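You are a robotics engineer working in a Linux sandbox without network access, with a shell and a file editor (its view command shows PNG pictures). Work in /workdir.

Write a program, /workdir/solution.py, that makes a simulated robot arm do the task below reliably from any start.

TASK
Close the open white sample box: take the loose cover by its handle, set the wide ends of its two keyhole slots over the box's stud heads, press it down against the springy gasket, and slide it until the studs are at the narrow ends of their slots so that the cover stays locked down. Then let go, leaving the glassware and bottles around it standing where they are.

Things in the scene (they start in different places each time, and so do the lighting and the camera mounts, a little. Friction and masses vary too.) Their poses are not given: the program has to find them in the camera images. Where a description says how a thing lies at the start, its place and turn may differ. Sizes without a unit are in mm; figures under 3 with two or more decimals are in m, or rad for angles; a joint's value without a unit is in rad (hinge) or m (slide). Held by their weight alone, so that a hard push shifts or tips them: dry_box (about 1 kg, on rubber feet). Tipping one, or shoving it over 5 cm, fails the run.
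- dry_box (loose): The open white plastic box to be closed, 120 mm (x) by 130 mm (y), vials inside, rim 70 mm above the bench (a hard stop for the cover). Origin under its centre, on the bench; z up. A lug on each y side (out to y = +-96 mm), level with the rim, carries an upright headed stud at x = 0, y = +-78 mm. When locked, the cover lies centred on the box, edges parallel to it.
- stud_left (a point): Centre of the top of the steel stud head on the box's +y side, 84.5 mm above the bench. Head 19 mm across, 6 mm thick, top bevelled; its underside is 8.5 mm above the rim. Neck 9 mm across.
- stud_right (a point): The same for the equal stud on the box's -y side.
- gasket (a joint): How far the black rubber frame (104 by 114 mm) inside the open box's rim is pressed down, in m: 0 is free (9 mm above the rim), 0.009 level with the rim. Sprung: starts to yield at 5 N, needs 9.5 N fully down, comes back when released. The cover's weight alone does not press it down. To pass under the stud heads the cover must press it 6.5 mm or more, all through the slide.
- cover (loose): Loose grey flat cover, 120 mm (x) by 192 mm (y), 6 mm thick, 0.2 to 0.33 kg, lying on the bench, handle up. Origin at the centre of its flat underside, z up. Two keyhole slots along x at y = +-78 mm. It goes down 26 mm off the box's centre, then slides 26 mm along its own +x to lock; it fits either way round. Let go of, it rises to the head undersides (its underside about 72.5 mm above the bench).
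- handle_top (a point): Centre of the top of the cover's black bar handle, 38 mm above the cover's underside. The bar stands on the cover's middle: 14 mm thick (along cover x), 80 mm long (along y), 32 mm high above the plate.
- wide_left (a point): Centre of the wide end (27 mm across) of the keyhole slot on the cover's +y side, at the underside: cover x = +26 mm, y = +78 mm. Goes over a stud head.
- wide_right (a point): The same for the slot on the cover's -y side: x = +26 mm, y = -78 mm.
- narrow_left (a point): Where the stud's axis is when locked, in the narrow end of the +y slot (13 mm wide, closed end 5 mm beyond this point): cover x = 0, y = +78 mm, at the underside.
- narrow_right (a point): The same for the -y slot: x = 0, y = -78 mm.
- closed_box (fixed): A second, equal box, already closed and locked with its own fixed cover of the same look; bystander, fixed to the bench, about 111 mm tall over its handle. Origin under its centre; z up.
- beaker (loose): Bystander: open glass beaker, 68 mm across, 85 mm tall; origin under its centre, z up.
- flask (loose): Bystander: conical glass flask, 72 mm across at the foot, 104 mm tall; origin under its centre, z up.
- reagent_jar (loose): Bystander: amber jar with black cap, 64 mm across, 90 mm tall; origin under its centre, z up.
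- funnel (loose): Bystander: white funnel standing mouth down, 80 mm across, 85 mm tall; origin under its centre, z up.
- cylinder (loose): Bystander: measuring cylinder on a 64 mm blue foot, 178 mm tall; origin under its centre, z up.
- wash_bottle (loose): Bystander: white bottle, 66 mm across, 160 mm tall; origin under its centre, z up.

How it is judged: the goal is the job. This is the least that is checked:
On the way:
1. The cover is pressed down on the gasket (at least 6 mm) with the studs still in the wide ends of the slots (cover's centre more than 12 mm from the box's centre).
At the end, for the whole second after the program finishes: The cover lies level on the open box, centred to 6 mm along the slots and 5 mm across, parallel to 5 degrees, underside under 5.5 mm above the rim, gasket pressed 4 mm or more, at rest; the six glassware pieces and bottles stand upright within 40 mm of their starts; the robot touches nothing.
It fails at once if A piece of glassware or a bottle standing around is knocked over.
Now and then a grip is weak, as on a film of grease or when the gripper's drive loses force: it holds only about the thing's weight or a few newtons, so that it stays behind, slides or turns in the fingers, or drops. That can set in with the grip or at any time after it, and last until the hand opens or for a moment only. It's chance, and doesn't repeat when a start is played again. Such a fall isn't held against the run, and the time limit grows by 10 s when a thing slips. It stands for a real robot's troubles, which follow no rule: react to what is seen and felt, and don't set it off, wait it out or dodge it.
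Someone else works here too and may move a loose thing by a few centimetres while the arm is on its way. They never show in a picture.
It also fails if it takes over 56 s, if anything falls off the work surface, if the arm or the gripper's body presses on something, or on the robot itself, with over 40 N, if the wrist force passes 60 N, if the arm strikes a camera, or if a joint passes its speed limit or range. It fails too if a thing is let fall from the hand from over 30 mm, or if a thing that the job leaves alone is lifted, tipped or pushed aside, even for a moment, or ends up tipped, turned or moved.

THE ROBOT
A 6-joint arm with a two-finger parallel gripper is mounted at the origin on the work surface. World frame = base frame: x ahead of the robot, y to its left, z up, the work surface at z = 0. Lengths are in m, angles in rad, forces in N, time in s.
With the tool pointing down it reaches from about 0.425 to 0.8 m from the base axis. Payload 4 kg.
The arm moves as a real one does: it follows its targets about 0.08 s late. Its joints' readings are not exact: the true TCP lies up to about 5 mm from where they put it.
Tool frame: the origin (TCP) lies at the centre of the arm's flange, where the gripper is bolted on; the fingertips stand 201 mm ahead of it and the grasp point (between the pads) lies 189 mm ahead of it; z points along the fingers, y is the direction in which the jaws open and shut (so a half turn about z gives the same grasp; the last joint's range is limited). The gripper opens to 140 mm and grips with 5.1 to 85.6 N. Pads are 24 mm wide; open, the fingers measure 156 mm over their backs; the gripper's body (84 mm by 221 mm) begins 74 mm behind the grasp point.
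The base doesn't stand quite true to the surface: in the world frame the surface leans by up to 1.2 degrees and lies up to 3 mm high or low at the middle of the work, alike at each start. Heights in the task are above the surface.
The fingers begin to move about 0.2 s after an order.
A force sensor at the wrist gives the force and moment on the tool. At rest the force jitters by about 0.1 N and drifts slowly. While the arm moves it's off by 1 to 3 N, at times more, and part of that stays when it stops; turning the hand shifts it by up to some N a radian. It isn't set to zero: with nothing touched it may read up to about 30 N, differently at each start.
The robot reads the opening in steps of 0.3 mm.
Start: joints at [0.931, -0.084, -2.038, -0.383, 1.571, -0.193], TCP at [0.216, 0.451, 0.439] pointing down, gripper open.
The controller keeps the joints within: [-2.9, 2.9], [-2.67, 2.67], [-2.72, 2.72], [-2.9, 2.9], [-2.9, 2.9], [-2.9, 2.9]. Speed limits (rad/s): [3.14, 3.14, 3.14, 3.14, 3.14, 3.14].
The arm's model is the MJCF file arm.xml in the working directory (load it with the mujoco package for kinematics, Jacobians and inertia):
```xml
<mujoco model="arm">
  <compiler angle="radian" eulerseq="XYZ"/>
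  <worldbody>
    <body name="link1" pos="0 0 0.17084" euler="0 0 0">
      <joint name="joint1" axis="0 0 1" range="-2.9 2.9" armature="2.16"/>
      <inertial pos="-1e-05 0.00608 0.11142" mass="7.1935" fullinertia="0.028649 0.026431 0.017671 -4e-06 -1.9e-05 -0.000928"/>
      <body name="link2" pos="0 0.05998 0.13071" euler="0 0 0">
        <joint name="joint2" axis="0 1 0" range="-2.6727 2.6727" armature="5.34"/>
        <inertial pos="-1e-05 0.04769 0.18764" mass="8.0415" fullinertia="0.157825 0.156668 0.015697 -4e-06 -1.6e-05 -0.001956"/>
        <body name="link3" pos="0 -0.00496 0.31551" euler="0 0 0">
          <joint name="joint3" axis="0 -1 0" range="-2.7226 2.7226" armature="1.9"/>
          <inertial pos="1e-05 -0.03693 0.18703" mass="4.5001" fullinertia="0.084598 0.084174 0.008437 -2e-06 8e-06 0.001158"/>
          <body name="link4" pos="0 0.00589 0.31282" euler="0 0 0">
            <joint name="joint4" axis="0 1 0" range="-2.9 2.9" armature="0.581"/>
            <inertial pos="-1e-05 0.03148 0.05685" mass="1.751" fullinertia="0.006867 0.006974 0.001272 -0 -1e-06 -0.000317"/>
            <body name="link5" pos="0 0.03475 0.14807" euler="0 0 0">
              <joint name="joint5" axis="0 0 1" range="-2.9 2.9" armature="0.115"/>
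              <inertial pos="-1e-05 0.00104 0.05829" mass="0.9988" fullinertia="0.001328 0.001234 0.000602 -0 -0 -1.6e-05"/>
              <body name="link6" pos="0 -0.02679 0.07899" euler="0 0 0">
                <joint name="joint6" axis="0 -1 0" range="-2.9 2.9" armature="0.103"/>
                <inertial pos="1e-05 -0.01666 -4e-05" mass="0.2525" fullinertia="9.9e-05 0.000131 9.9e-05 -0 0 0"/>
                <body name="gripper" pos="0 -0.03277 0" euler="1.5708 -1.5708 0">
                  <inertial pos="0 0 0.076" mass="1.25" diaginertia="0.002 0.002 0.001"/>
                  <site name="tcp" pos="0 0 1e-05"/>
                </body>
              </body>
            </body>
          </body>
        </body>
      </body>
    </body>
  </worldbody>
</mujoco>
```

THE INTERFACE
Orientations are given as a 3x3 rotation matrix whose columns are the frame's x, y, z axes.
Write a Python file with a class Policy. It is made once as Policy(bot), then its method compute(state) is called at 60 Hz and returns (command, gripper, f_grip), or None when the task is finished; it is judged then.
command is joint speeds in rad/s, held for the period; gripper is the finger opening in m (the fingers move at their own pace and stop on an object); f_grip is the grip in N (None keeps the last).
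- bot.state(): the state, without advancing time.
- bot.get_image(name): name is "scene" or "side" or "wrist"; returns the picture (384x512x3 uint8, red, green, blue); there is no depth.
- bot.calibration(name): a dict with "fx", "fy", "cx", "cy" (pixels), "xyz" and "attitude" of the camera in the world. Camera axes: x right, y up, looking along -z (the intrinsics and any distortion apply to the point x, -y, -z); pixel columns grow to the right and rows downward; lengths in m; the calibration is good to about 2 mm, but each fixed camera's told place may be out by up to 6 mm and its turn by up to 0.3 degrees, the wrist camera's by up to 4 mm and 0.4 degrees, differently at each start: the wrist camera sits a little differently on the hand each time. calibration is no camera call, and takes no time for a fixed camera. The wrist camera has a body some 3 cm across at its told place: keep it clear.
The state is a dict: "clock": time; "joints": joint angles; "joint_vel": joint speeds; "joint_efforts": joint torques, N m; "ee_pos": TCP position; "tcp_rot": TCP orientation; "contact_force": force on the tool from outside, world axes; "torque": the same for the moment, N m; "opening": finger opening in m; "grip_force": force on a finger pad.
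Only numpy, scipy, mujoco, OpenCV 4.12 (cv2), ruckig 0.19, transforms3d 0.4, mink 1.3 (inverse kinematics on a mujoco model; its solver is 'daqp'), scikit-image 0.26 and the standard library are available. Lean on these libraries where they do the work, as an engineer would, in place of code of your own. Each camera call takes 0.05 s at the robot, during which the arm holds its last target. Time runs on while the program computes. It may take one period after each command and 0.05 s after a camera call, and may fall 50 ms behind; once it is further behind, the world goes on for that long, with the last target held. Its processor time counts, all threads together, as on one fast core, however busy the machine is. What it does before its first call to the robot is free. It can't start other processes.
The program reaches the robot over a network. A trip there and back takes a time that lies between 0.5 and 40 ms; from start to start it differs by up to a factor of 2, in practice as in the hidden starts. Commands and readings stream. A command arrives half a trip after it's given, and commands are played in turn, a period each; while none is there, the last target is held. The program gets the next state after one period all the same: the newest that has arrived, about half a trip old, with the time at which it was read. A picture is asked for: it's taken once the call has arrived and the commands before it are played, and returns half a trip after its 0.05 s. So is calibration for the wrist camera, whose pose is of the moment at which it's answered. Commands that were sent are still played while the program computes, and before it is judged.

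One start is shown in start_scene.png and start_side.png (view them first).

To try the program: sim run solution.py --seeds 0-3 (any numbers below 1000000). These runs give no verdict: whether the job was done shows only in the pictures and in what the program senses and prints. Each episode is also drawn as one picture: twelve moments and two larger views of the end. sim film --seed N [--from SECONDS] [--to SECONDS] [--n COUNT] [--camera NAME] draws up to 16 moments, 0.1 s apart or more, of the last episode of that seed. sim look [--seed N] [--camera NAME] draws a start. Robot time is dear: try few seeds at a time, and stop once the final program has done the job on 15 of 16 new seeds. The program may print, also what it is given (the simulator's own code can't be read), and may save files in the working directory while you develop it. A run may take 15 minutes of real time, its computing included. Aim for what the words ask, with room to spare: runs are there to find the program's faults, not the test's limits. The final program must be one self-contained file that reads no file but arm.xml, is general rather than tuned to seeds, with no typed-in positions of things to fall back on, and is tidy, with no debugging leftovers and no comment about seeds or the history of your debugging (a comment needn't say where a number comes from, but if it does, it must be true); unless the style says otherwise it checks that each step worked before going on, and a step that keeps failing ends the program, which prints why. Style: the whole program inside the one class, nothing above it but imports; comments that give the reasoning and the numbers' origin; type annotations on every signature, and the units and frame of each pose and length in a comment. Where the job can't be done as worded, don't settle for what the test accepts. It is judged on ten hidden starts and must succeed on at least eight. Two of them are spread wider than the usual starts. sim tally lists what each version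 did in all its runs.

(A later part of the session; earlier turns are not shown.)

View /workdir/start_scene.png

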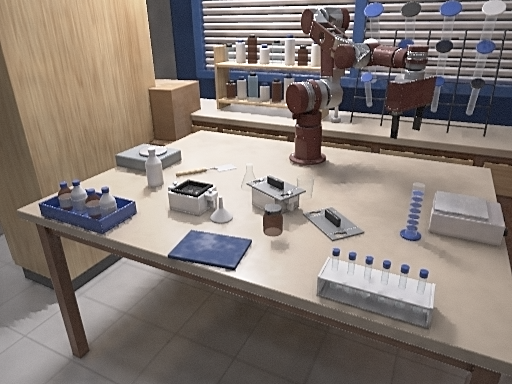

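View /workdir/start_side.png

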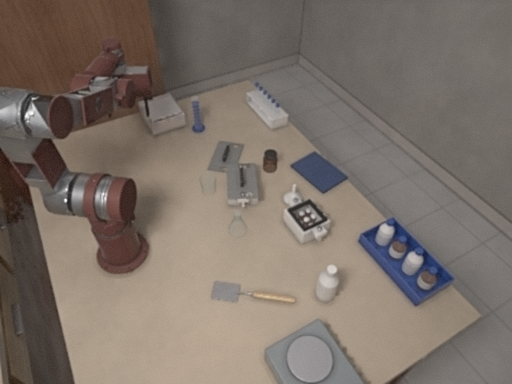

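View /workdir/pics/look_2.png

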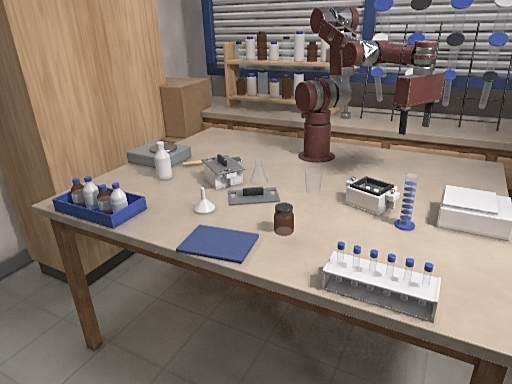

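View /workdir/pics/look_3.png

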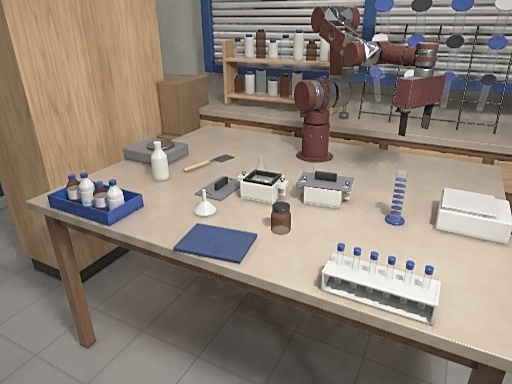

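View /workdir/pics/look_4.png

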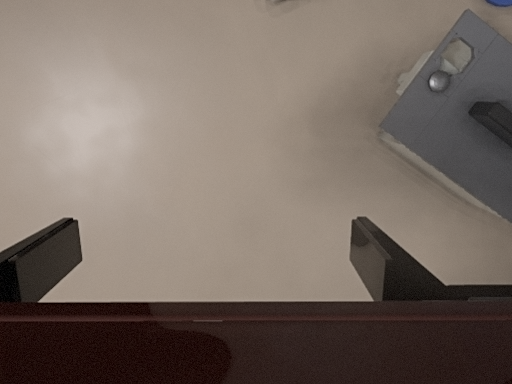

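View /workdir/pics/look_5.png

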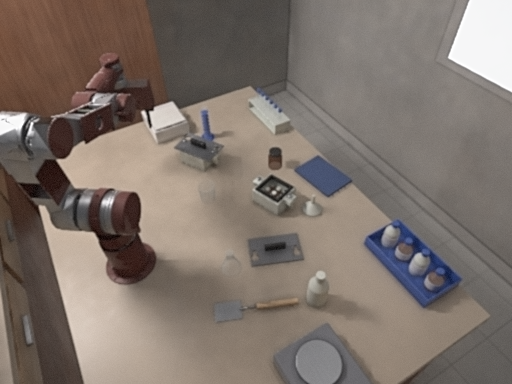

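```bash
cd /workdir; mkdir -p dev; cat > dev/p0.py <<'E'
import numpy as np, cv2, mujoco
class Policy:
    def __init__(s,bot):
        np.set_printoptions(precision=4,suppress=True)
        st=bot.state(); print(st)
        for n in ['scene','side','wrist']:
            c=bot.calibration(n); print(n,c)
        R=np.array(st['tcp_rot']); print(R.T@(np.array(c['xyz'])-st['ee_pos']), R.T@np.array(c['attitude']))
        m=mujoco.MjModel.from_xml_path('arm.xml'); d=mujoco.MjData(m); d.qpos[:]=st['joints']; mujoco.mj_kinematics(m,d); print(d.site_xpos,d.site_xmat)
    def compute(s,st): return None
E
sim run dev/p0.py --seeds 1; ls pics
```

```text
seed 1: ran (1.3 s)
  peaks (forces smoothed over 0.04 s; joint_speed as a share of its limit): {'wrist_N': 0.45, 'joint_speed': 0.0}
  printed:
    {'clock': 0.0, 'joints': array([ 0.9317, -0.0793, -2.0472, -0.3787,  1.5709, -0.1925]), 'joint_vel': array([-0.0008, -0.0024,  0.003 , -0.0034, -0.0002,  0.0011]), 'joint_efforts': array([ -0.2737, -23.0423,  26.0494,  -6.1129,   0.0159,   0.0341]), 'ee_pos': array([0.2151, 0.4499, 0.4314]), 'tcp_rot': array([[ 0.4318,  0.9019, -0.011 ],
           [ 0.9018, -0.432 , -0.0147],
           [-0.018 , -0.0036, -0.9998]]), 'contact_force': array([ 0.8489, -5.5631, -2.5038]), 'torque': array([-0.0553,  0.0268, -0.0704]), 'grip_force': 0.0, 'opening': 0.140343}
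    scene {'fx': 373.57757371386145, 'fy': 373.57757371386145, 'cx': 260.421345499047, 'cy': 182.82319788701145, 'xyz': array([1.6438, 0.5555, 0.5836]), 'attitude': array([[-0.4454, -0.3429,  0.8271],
           [ 0.8953, -0.1796,  0.4077],
           [ 0.0087,  0.9221,  0.387 ]])}
    side {'fx': 384.4840962445259, 'fy': 384.4840962445259, 'cx': 257.7307938804651, 'cy': 192.70125706937878, 'xyz': array([ 0.053 , -0.8981,  1.2078]), 'attitude': array([[ 0.8636,  0.3911, -0.3182],
           [-0.5035,  0.6355, -0.5853],
           [-0.0268,  0.6657,  0.7457]])}
    wrist {'fx': 367.2441334165038, 'fy': 367.2441334165038, 'cx': 255.81506962095682, 'cy': 186.83223710812067, 'xyz': array([0.2602, 0.504 , 0.4093]), 'attitude': array([[ 0.9019,  0.4173,  0.1117],
           [-0.432 ,  0.8739,  0.223 ],
           [-0.0045, -0.2493,  0.9684]])}
    [0.0687 0.0174 0.0208] [[-0.      0.9728  0.2318]
     [ 1.     -0.0002  0.0009]
     [ 0.0009  0.2318 -0.9728]]
    [[0.2151 0.4499 0.4314]] [[ 0.4318  0.9019 -0.011   0.9018 -0.432  -0.0147 -0.018  -0.0036 -0.9998]]
1 run
look_1.png
look_2.png
look_3.png
look_4.png
look_5.png
```

```bash
cd /workdir; mkdir -p dev/data; cat > dev/p1.py <<'E'
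import numpy as np, cv2, mujoco, pickle, time
from scipy.spatial.transform import Rotation as Rot
class Policy:
    def __init__(s,bot):
        np.set_printoptions(precision=4,suppress=True)
        s.m=mujoco.MjModel.from_xml_path('arm.xml'); s.d=mujoco.MjData(s.m)
        s.bot=bot; s.st=bot.state(); s.q=np.array(s.st['joints']); s.g=s.run(); s.shots=[]; s.log=[]
    def ik(s,p,R,q):
        q=q.copy(); J=np.zeros((6,6))
        for i in range(60):
            s.d.qpos[:]=q; mujoco.mj_kinematics(s.m,s.d); mujoco.mj_comPos(s.m,s.d)
            e=np.r_[p-s.d.site_xpos[0],Rot.from_matrix(R@s.d.site_xmat[0].reshape(3,3).T).as_rotvec()]
            mujoco.mj_jacSite(s.m,s.d,J[:3],J[3:],0); q+=np.clip(np.linalg.solve(J.T@J+1e-5*np.eye(6),J.T@e),-.2,.2)
        return q
    def shot(s,n):
        im=s.bot.get_image(n); s.shots.append((n,im,s.bot.calibration(n),s.bot.state()))
    def run(s):
        s.shot('scene'); s.shot('side')
        for az,r,z in [(0.45,.62,.65),(0.05,.62,.65),(-.35,.62,.65),(-.3,.6,.42),(0.05,.6,.42),(.4,.6,.42)]:
            c,n=np.cos(az),np.sin(az)
            q1=s.ik(np.array([r*c,r*n,z]),np.array([[c,n,0],[n,-c,0],[0,0,-1.]]),s.q); q0=s.q.copy()
            N=int(60*max(.8,np.abs(q1-q0).max()*1.4))
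            for i in range(1,N+25):
                t=min(1,i/N); qn=q0+(q1-q0)*(10*t**3-15*t**4+6*t**5); v=(qn-s.q)*60; s.q=qn; yield v,.14,None
            print(s.st['clock'],s.q,s.st['joints']-s.q,s.st['contact_force'])
            s.shot('wrist')
        pickle.dump((s.shots,s.log),open('dev/data/p1_%d.pkl'%int(s.shots[0][2]['xyz'][0]*1e5),'wb'))
    def compute(s,st):
        s.st=st; s.log.append((s.q.copy(),st)); return next(s.g,None)
E
sim run dev/p1.py --seeds 0-3; ls pics dev/data; for s in $(seq 4 19); do sim look --seed $s --camera side; done
```

```text
seed 0: ran (9.98 s)
  peaks (forces smoothed over 0.04 s; joint_speed as a share of its limit): {'wrist_N': 3.49, 'joint_speed': 0.43}
  printed:
    2.05 [ 0.2951  0.2932 -0.932   0.3456  1.5708 -0.1549] [ 0.0002 -0.004   0.0089 -0.0042 -0.0002 -0.    ] [  6.8934   3.9139 -10.0336]
    3.3 [-0.1049  0.2932 -0.932   0.3456  1.5708 -0.1549] [ 0.0014 -0.0046  0.0094 -0.0042  0.0003 -0.    ] [ 7.9812  1.3372 -9.9132]
    4.5583 [-0.5049  0.2932 -0.932   0.3456  1.5708 -0.1549] [ 0.0013 -0.0046  0.0094 -0.0046  0.0001  0.0001] [  8.2091  -0.7298 -10.0094]
    6.125 [-0.4601  0.2548 -1.7351 -0.4191  1.5708 -0.1601] [-0.0004 -0.0046  0.0098 -0.0048  0.      0.0001] [  8.1248  -0.324  -10.0572]
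    7.375 [-0.1101  0.2548 -1.7351 -0.4191  1.5708 -0.1601] [-0.0016 -0.0047  0.0094 -0.0048 -0.0004 -0.    ] [ 8.1151  1.7395 -9.8281]
    8.625 [ 0.2399  0.2548 -1.7351 -0.4191  1.5708 -0.1601] [-0.0015 -0.0047  0.0093 -0.0047 -0.0002  0.    ] [ 6.871   3.2787 -9.8297]
seed 1: ran (9.97 s)
  peaks (forces smoothed over 0.04 s; joint_speed as a share of its limit): {'wrist_N': 3.5, 'joint_speed': 0.43}
  printed:
    2.05 [ 0.2951  0.2932 -0.932   0.3456  1.5708 -0.1549] [ 0.0002 -0.004   0.0089 -0.0042 -0.0002 -0.    ] [-1.7742 -6.2626 -2.5763]
    3.3 [-0.1049  0.2932 -0.932   0.3456  1.5708 -0.1549] [ 0.0014 -0.0046  0.0094 -0.0042  0.0003 -0.    ] [-3.3824 -6.0639 -2.8391]
    4.5583 [-0.5049  0.2932 -0.932   0.3456  1.5708 -0.1549] [ 0.0013 -0.0046  0.0094 -0.0046  0.0001  0.0001] [-4.7276 -5.1498 -2.7575]
    6.125 [-0.4601  0.2548 -1.7351 -0.4191  1.5708 -0.1601] [-0.0004 -0.0046  0.0098 -0.0048  0.      0.0001] [-4.6385 -5.0061 -3.0425]
    7.375 [-0.1101  0.2548 -1.7351 -0.4191  1.5708 -0.1601] [-0.0016 -0.0047  0.0094 -0.0048 -0.0004 -0.    ] [-3.6398 -6.0747 -2.726 ]
    8.625 [ 0.2399  0.2548 -1.7351 -0.4191  1.5708 -0.1601] [-0.0015 -0.0047  0.0093 -0.0047 -0.0002 -0.    ] [-1.9773 -6.2858 -2.7198]
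seed 2: ran (9.97 s)
  peaks (forces smoothed over 0.04 s; joint_speed as a share of its limit): {'wrist_N': 3.49, 'joint_speed': 0.43}
  printed:
    2.05 [ 0.2951  0.2932 -0.932   0.3456  1.5708 -0.1549] [ 0.0002 -0.004   0.0089 -0.0042 -0.0002 -0.    ] [-0.7818 -3.0724 -8.5593]
    3.3 [-0.1049  0.2932 -0.932   0.3456  1.5708 -0.1549] [ 0.0014 -0.0046  0.0094 -0.0042  0.0003 -0.    ] [-1.3187 -3.5789 -8.4399]
    4.5583 [-0.5049  0.2932 -0.932   0.3456  1.5708 -0.1549] [ 0.0013 -0.0046  0.0094 -0.0046  0.0001  0.0001] [-1.8547 -2.9335 -8.4209]
    6.125 [-0.4601  0.2548 -1.7351 -0.4191  1.5708 -0.1601] [-0.0004 -0.0046  0.0098 -0.0048  0.      0.0001] [-2.0259 -2.9184 -8.6203]
    7.375 [-0.1101  0.2548 -1.7351 -0.4191  1.5708 -0.1601] [-0.0016 -0.0047  0.0094 -0.0048 -0.0004 -0.    ] [-1.7734 -2.9884 -8.4276]
    8.625 [ 0.2399  0.2548 -1.7351 -0.4191  1.5708 -0.1601] [-0.0015 -0.0047  0.0093 -0.0047 -0.0002 -0.    ] [-0.8781 -3.1007 -8.6918]
seed 3: ran (9.97 s)
  peaks (forces smoothed over 0.04 s; joint_speed as a share of its limit): {'wrist_N': 3.5, 'joint_speed': 0.43}; upsets: ['cover was moved 25 mm at 5.4 s']
  printed:
    2.05 [ 0.2951  0.2932 -0.932   0.3456  1.5708 -0.1549] [ 0.0002 -0.004   0.0089 -0.0042 -0.0002 -0.    ] [ 2.9462 -0.8973 -0.1924]
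    3.3 [-0.1049  0.2932 -0.932   0.3456  1.5708 -0.1549] [ 0.0014 -0.0046  0.0094 -0.0042  0.0003 -0.    ] [ 3.2207 -1.6425 -0.1787]
    4.5583 [-0.5049  0.2932 -0.932   0.3456  1.5708 -0.1549] [ 0.0013 -0.0046  0.0094 -0.0046  0.0001  0.0001] [ 2.5404 -1.8464 -0.073 ]
    6.125 [-0.4601  0.2548 -1.7351 -0.4191  1.5708 -0.1601] [-0.0004 -0.0046  0.0098 -0.0048  0.      0.0001] [ 2.8598 -1.7501 -0.4551]
    7.375 [-0.1101  0.2548 -1.7351 -0.4191  1.5708 -0.1601] [-0.0016 -0.0047  0.0094 -0.0048 -0.0004 -0.    ] [ 2.9951 -1.4532 -0.1209]
    8.625 [ 0.2399  0.2548 -1.7351 -0.4191  1.5708 -0.1601] [-0.0015 -0.0047  0.0093 -0.0047 -0.0002 -0.    ] [ 3.0766 -0.7863 -0.3034]
seed 0 drawn, picture: /workdir/pics/film_5_0.png
seed 1 drawn, picture: /workdir/pics/film_5_1.png
seed 2 drawn, picture: /workdir/pics/film_5_2.png
seed 3 drawn, picture: /workdir/pics/film_5_3.png
4 run
dev/data:
p1_164147.pkl
p1_164379.pkl
p1_165984.pkl
p1_166060.pkl

pics:
film_5_0.png
film_5_1.png
film_5_2.png
film_5_3.png
look_1.png
look_2.png
look_3.png
look_4.png
look_5.png
picture: /workdir/pics/look_6.png
picture: /workdir/pics/look_7.png
picture: /workdir/pics/look_8.png
picture: /workdir/pics/look_9.png
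picture: /workdir/pics/look_10.png
picture: /workdir/pics/look_11.png
picture: /workdir/pics/look_12.png
picture: /workdir/pics/look_13.png
picture: /workdir/pics/look_14.png
picture: /workdir/pics/look_15.png
picture: /workdir/pics/look_16.png
picture: /workdir/pics/look_17.png
picture: /workdir/pics/look_18.png
picture: /workdir/pics/look_19.png
picture: /workdir/pics/look_20.png
picture: /workdir/pics/look_21.png
```

```bash
cd /workdir; cat > dev/m.py <<'E'
import pickle,glob,cv2,numpy as np
for k,f in enumerate(sorted(glob.glob('dev/data/p1*'))):
    sh,log=pickle.load(open(f,'rb'))
    ims=[s[1][:,:,::-1] for s in sh[2:]]
    cv2.imwrite(f'dev/m{k}.png',np.vstack([np.hstack(ims[:3]),np.hstack(ims[3:][::-1])]))
    for s in sh[2:4]:
        R=s[3]['tcp_rot'];print(R.T@(s[2]['xyz']-s[3]['ee_pos']),s[2]['fx'],s[2]['cx'],s[2]['cy'])
    print([np.round(l[1]['joints']-l[0],4)[2] for l in log[:30]])
ims=[cv2.imread(f'pics/look_{i}.png')[70:330,130:400] for i in range(6,22)]
cv2.imwrite('dev/looks.png',cv2.resize(np.vstack([np.hstack(ims[i*4:i*4+4]) for i in range(4)]),None,fx=1.4,fy=1.4,interpolation=cv2.INTER_CUBIC))
E
python dev/m.py
```

View /workdir/dev/m0.png

View /workdir/dev/m2.png

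View /workdir/dev/looks.png

```text
[0.06869239 0.01735711 0.02079773] 367.2441334165038 255.81506962095682 186.83223710812067
[0.0686932  0.01735881 0.0207999 ] 367.2441334165038 255.81506962095682 186.83223710812067
[np.float64(0.0), np.float64(-0.0003), np.float64(-0.0003), np.float64(-0.0005), np.float64(-0.0009), np.float64(-0.0016), np.float64(-0.0027), np.float64(-0.0042), np.float64(-0.0059), np.float64(-0.0077), np.float64(-0.0095), np.float64(-0.0114), np.float64(-0.0132), np.float64(-0.015), np.float64(-0.0169), np.float64(-0.0189), np.float64(-0.021), np.float64(-0.0233), np.float64(-0.0258), np.float64(-0.0284), np.float64(-0.0312), np.float64(-0.0342), np.float64(-0.0373), np.float64(-0.0406), np.float64(-0.0438), np.float64(-0.0471), np.float64(-0.0504), np.float64(-0.0536), np.float64(-0.0567), np.float64(-0.0597)]
[0.06869214 0.01735504 0.0207928 ] 367.2441334165038 255.81506962095682 186.83223710812067
[0.06869382 0.01736402 0.02079794] 367.2441334165038 255.81506962095682 186.83223710812067
[np.float64(0.0), np.float64(-0.0003), np.float64(-0.0003), np.float64(-0.0005), np.float64(-0.0009), np.float64(-0.0016), np.float64(-0.0027), np.float64(-0.0042), np.float64(-0.0059), np.float64(-0.0077), np.float64(-0.0095), np.float64(-0.0114), np.float64(-0.0132), np.float64(-0.015), np.float64(-0.0169), np.float64(-0.0189), np.float64(-0.021), np.float64(-0.0233), np.float64(-0.0258), np.float64(-0.0284), np.float64(-0.0312), np.float64(-0.0342), np.float64(-0.0373), np.float64(-0.0406), np.float64(-0.0438), np.float64(-0.0471), np.float64(-0.0504), np.float64(-0.0536), np.float64(-0.0567), np.float64(-0.0597)]
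[0.06869086 0.01735673 0.02079522] 367.2441334165038 255.81506962095682 186.83223710812067
[0.06869066 0.01735525 0.02079741] 367.2441334165038 255.81506962095682 186.83223710812067
[np.float64(0.0), np.float64(-0.0003), np.float64(-0.0003), np.float64(-0.0005), np.float64(-0.0009), np.float64(-0.0016), np.float64(-0.0027), np.float64(-0.0042), np.float64(-0.0059), np.float64(-0.0077), np.float64(-0.0095), np.float64(-0.0114), np.float64(-0.0132), np.float64(-0.015), np.float64(-0.0169), np.float64(-0.0189), np.float64(-0.021), np.float64(-0.0233), np.float64(-0.0258), np.float64(-0.0284), np.float64(-0.0312), np.float64(-0.0342), np.float64(-0.0373), np.float64(-0.0406), np.float64(-0.0438), np.float64(-0.0471), np.float64(-0.0504), np.float64(-0.0536), np.float64(-0.0567), np.float64(-0.0597)]
[0.06868526 0.01735112 0.02078831] 367.2441334165038 255.81506962095682 186.83223710812067
[0.0686854  0.01735313 0.02078745] 367.2441334165038 255.81506962095682 186.83223710812067
[np.float64(0.0), np.float64(-0.0003), np.float64(-0.0003), np.float64(-0.0005), np.float64(-0.0009), np.float64(-0.0016), np.float64(-0.0027), np.float64(-0.0042), np.float64(-0.0059), np.float64(-0.0077), np.float64(-0.0095), np.float64(-0.0114), np.float64(-0.0132), np.float64(-0.015), np.float64(-0.0169), np.float64(-0.0189), np.float64(-0.021), np.float64(-0.0233), np.float64(-0.0258), np.float64(-0.0284), np.float64(-0.0312), np.float64(-0.0342), np.float64(-0.0373), np.float64(-0.0406), np.float64(-0.0438), np.float64(-0.0471), np.float64(-0.0504), np.float64(-0.0536), np.float64(-0.0567), np.float64(-0.0597)]
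```

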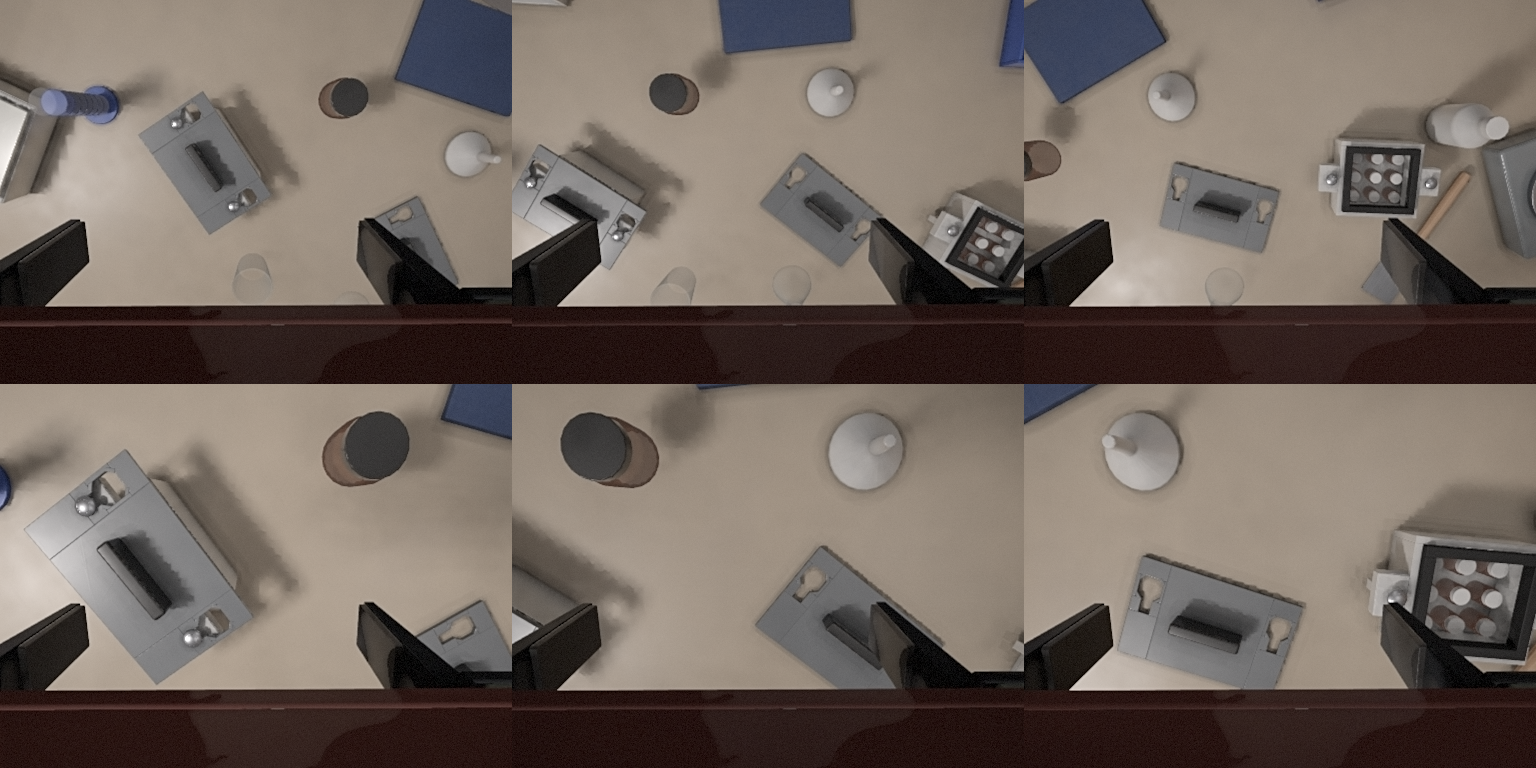

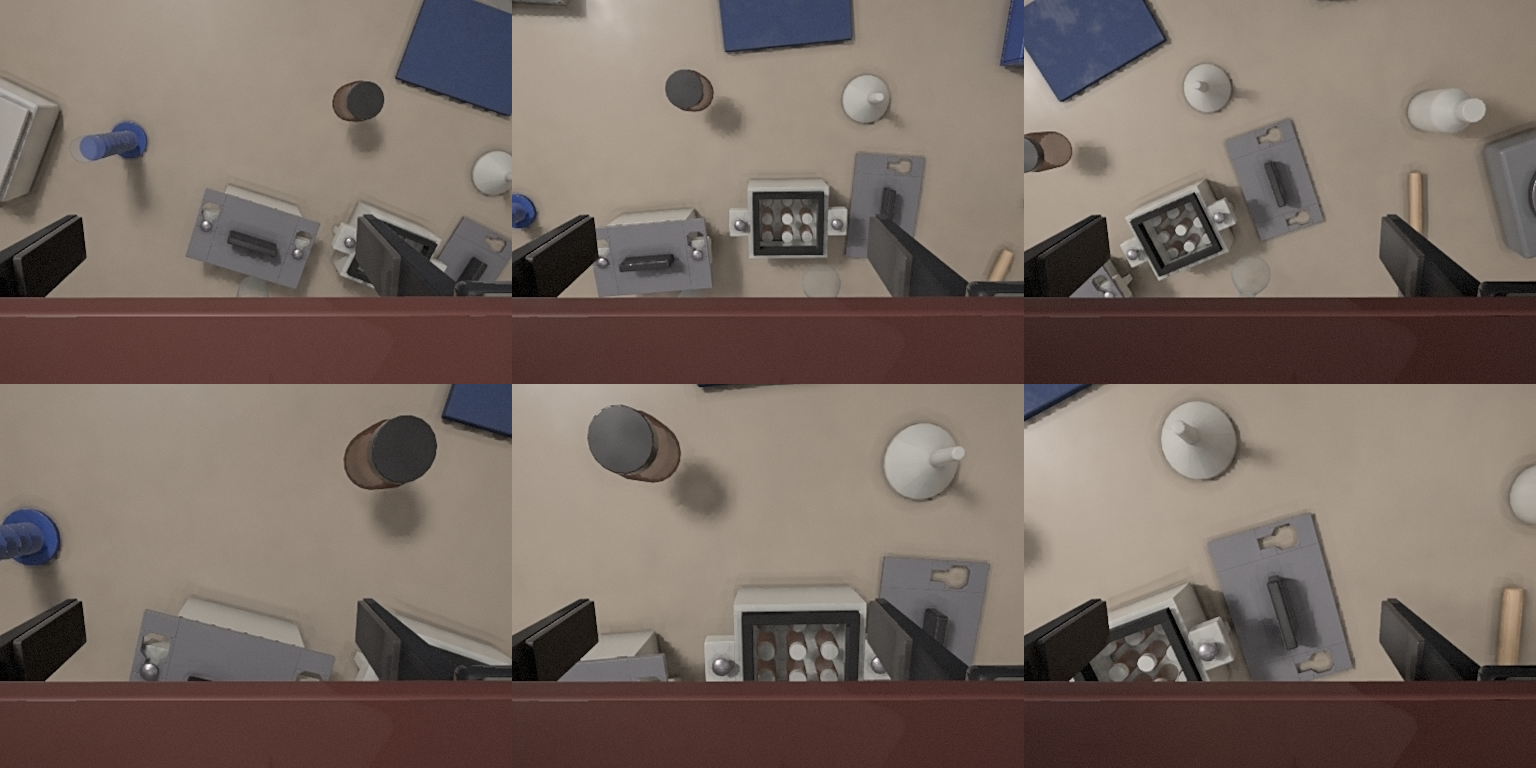

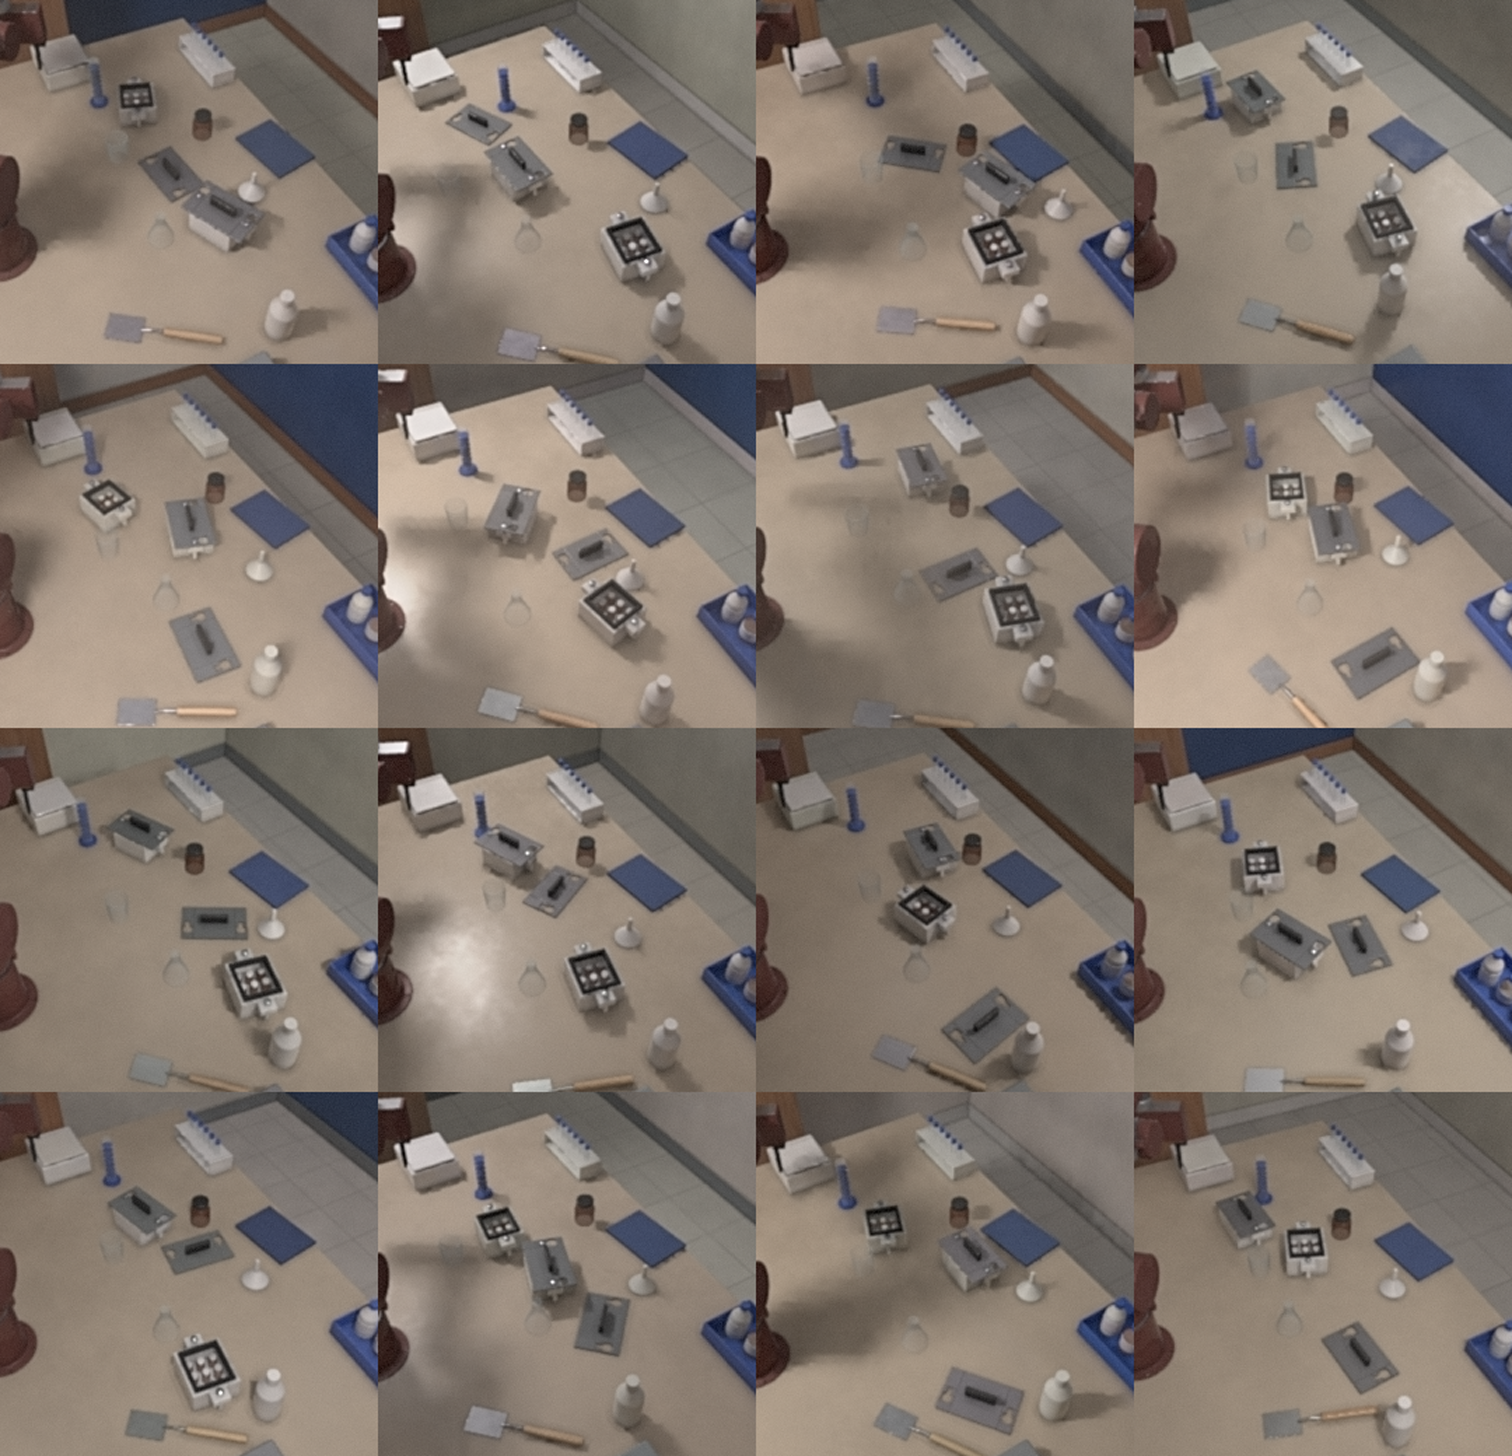

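```bash
cd /workdir; sed -i 's/for az,r,z in .*/for az,r,z in [(0.5,.57,.66),(0.05,.57,.66),(-.4,.57,.66),(-.45,.53,.38),(-.2,.55,.38),(0.1,.53,.38),(.4,.55,.38)]:/; /print(s.st/d; s/p1_%d/p2_%d/' dev/p1.py; sim run dev/p1.py --seeds 11; sim run dev/p1.py --seeds 14; ls -t dev/data
cat > dev/m.py <<'E'
import pickle,glob,cv2,numpy as np
for k,f in enumerate(sorted(glob.glob('dev/data/p2*'))):
    sh,log=pickle.load(open(f,'rb'))
    ims=[s[1][:,:,::-1] for s in sh]
    cv2.imwrite(f'dev/m{k}.png',np.vstack([np.hstack(ims[:3]),np.hstack(ims[3:6]),np.hstack(ims[6:9])]))
E
python dev/m.py
```

View /workdir/dev/m0.png

View /workdir/dev/m1.png

```text
seed 11: ran (11.22 s)
  peaks (forces smoothed over 0.04 s; joint_speed as a share of its limit): {'wrist_N': 3.58, 'joint_speed': 0.43}
seed 11 drawn, picture: /workdir/pics/film_6_11.png
1 run
seed 14: ran (11.22 s)
  peaks (forces smoothed over 0.04 s; joint_speed as a share of its limit): {'wrist_N': 3.58, 'joint_speed': 0.43}
seed 14 drawn, picture: /workdir/pics/film_7_14.png
1 run
p2_165999.pkl
p2_163602.pkl
p1_164147.pkl
p1_164379.pkl
p1_165984.pkl
p1_166060.pkl
```

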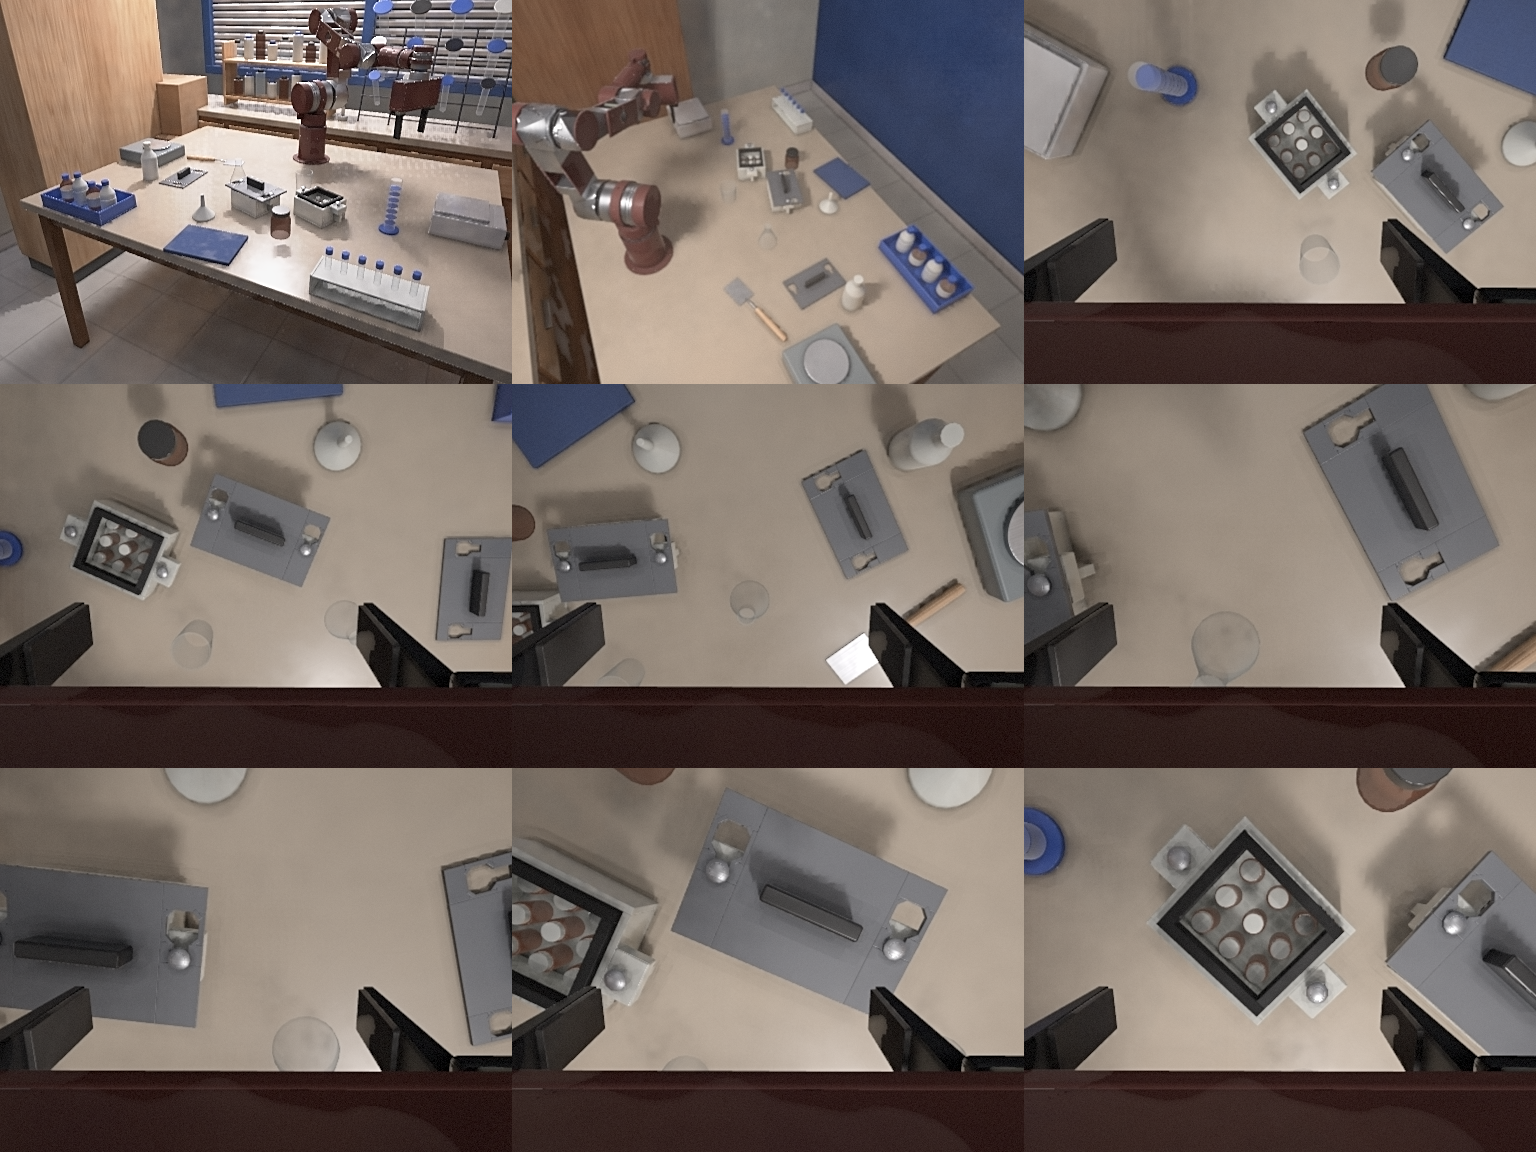

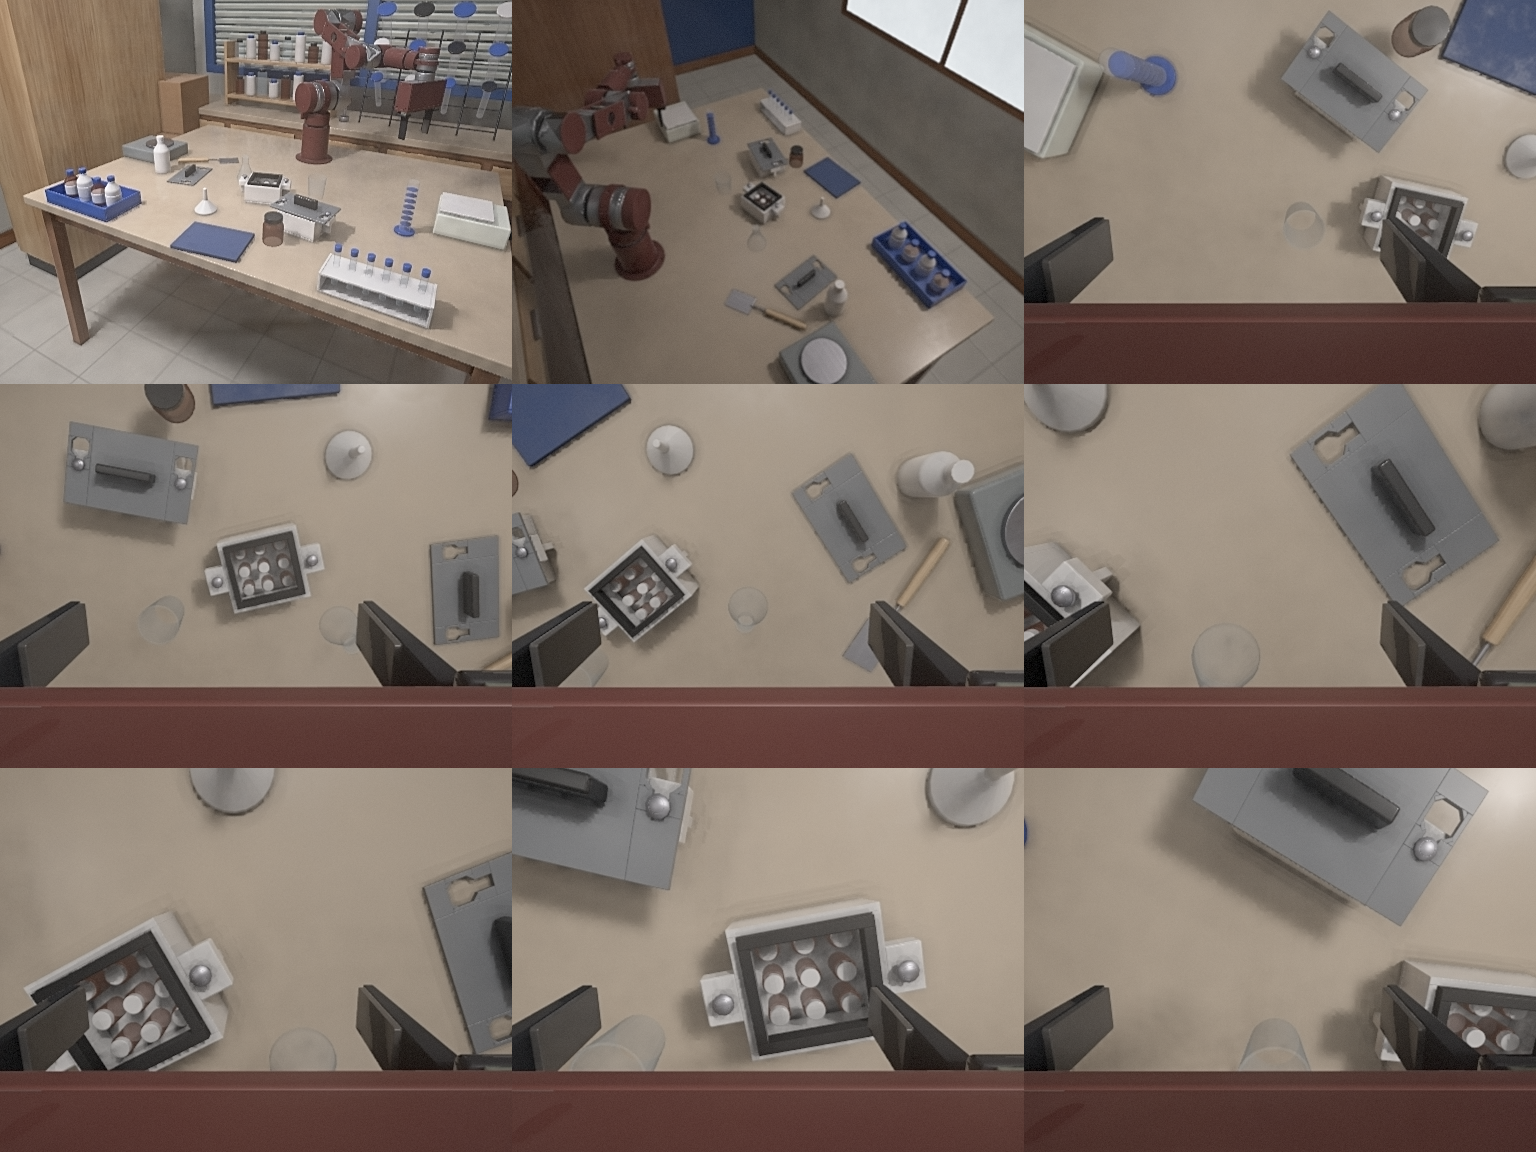

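```bash
cd /workdir; cat > dev/g.py <<'E'
import pickle,glob,cv2,numpy as np
def proj(c,P):
    q=(P-c['xyz'])@c['attitude']; return np.stack([c['cx']+c['fx']*q[...,0]/-q[...,2],c['cy']+c['fy']*q[...,1]/q[...,2]],-1)
def back(c,u,v,z):
    d=c['attitude']@np.array([(u-c['cx'])/c['fx'],-(v-c['cy'])/c['fy'],-1]); return c['xyz']+d*(z-c['xyz'][2])/d[2]
def rect(s,a,b,z):
    A,B=back(s[2],*a,z),back(s[2],*b,z); o=(A+B)/2; y=(A-B)/np.linalg.norm(A-B); x=np.cross(y,[0,0,1]); print(o,np.linalg.norm(A-B))
    U,V=np.meshgrid(np.arange(-320,320)*.00025,-np.arange(-440,440)*.00025)
    uv=proj(s[2],o+U[...,None]*x+V[...,None]*y).astype('f4'); im=cv2.remap(s[1][:,:,::-1],uv,None,cv2.INTER_CUBIC)
    im=cv2.convertScaleAbs(im,alpha=1.4)
    for i in range(0,880,40):
        for j in range(0,640,40): cv2.circle(im,(j,i),1,(0,0,255),-1)
    return im
sh,_=pickle.load(open('dev/data/p2_163602.pkl','rb'))
cv2.imwrite('dev/a.png',np.hstack([rect(sh[8],(156,90),(292,221),.082),rect(sh[5],(327,43),(397,183),.006)]))
print(back(sh[4][2],400,68,0))
sh2,_=pickle.load(open('dev/data/p2_165999.pkl','rb'))
s=sh2[0][1][:,:,::-1]; s2=sh[0][1][:,:,::-1]
cv2.imwrite('dev/b.png',cv2.resize(np.vstack([s[120:260,130:440],s2[120:260,130:440]]),None,fx=4.5,fy=4.5,interpolation=cv2.INTER_CUBIC))
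E
python dev/g.py
```

View /workdir/dev/a.png

View /workdir/dev/b.png

```text
[0.53398919 0.22990329 0.082     ] 0.1472712451780612
[ 0.48005224 -0.36890201  0.006     ] 0.15367924070376826
[ 0.5437807  -0.51365815  0.        ]
```

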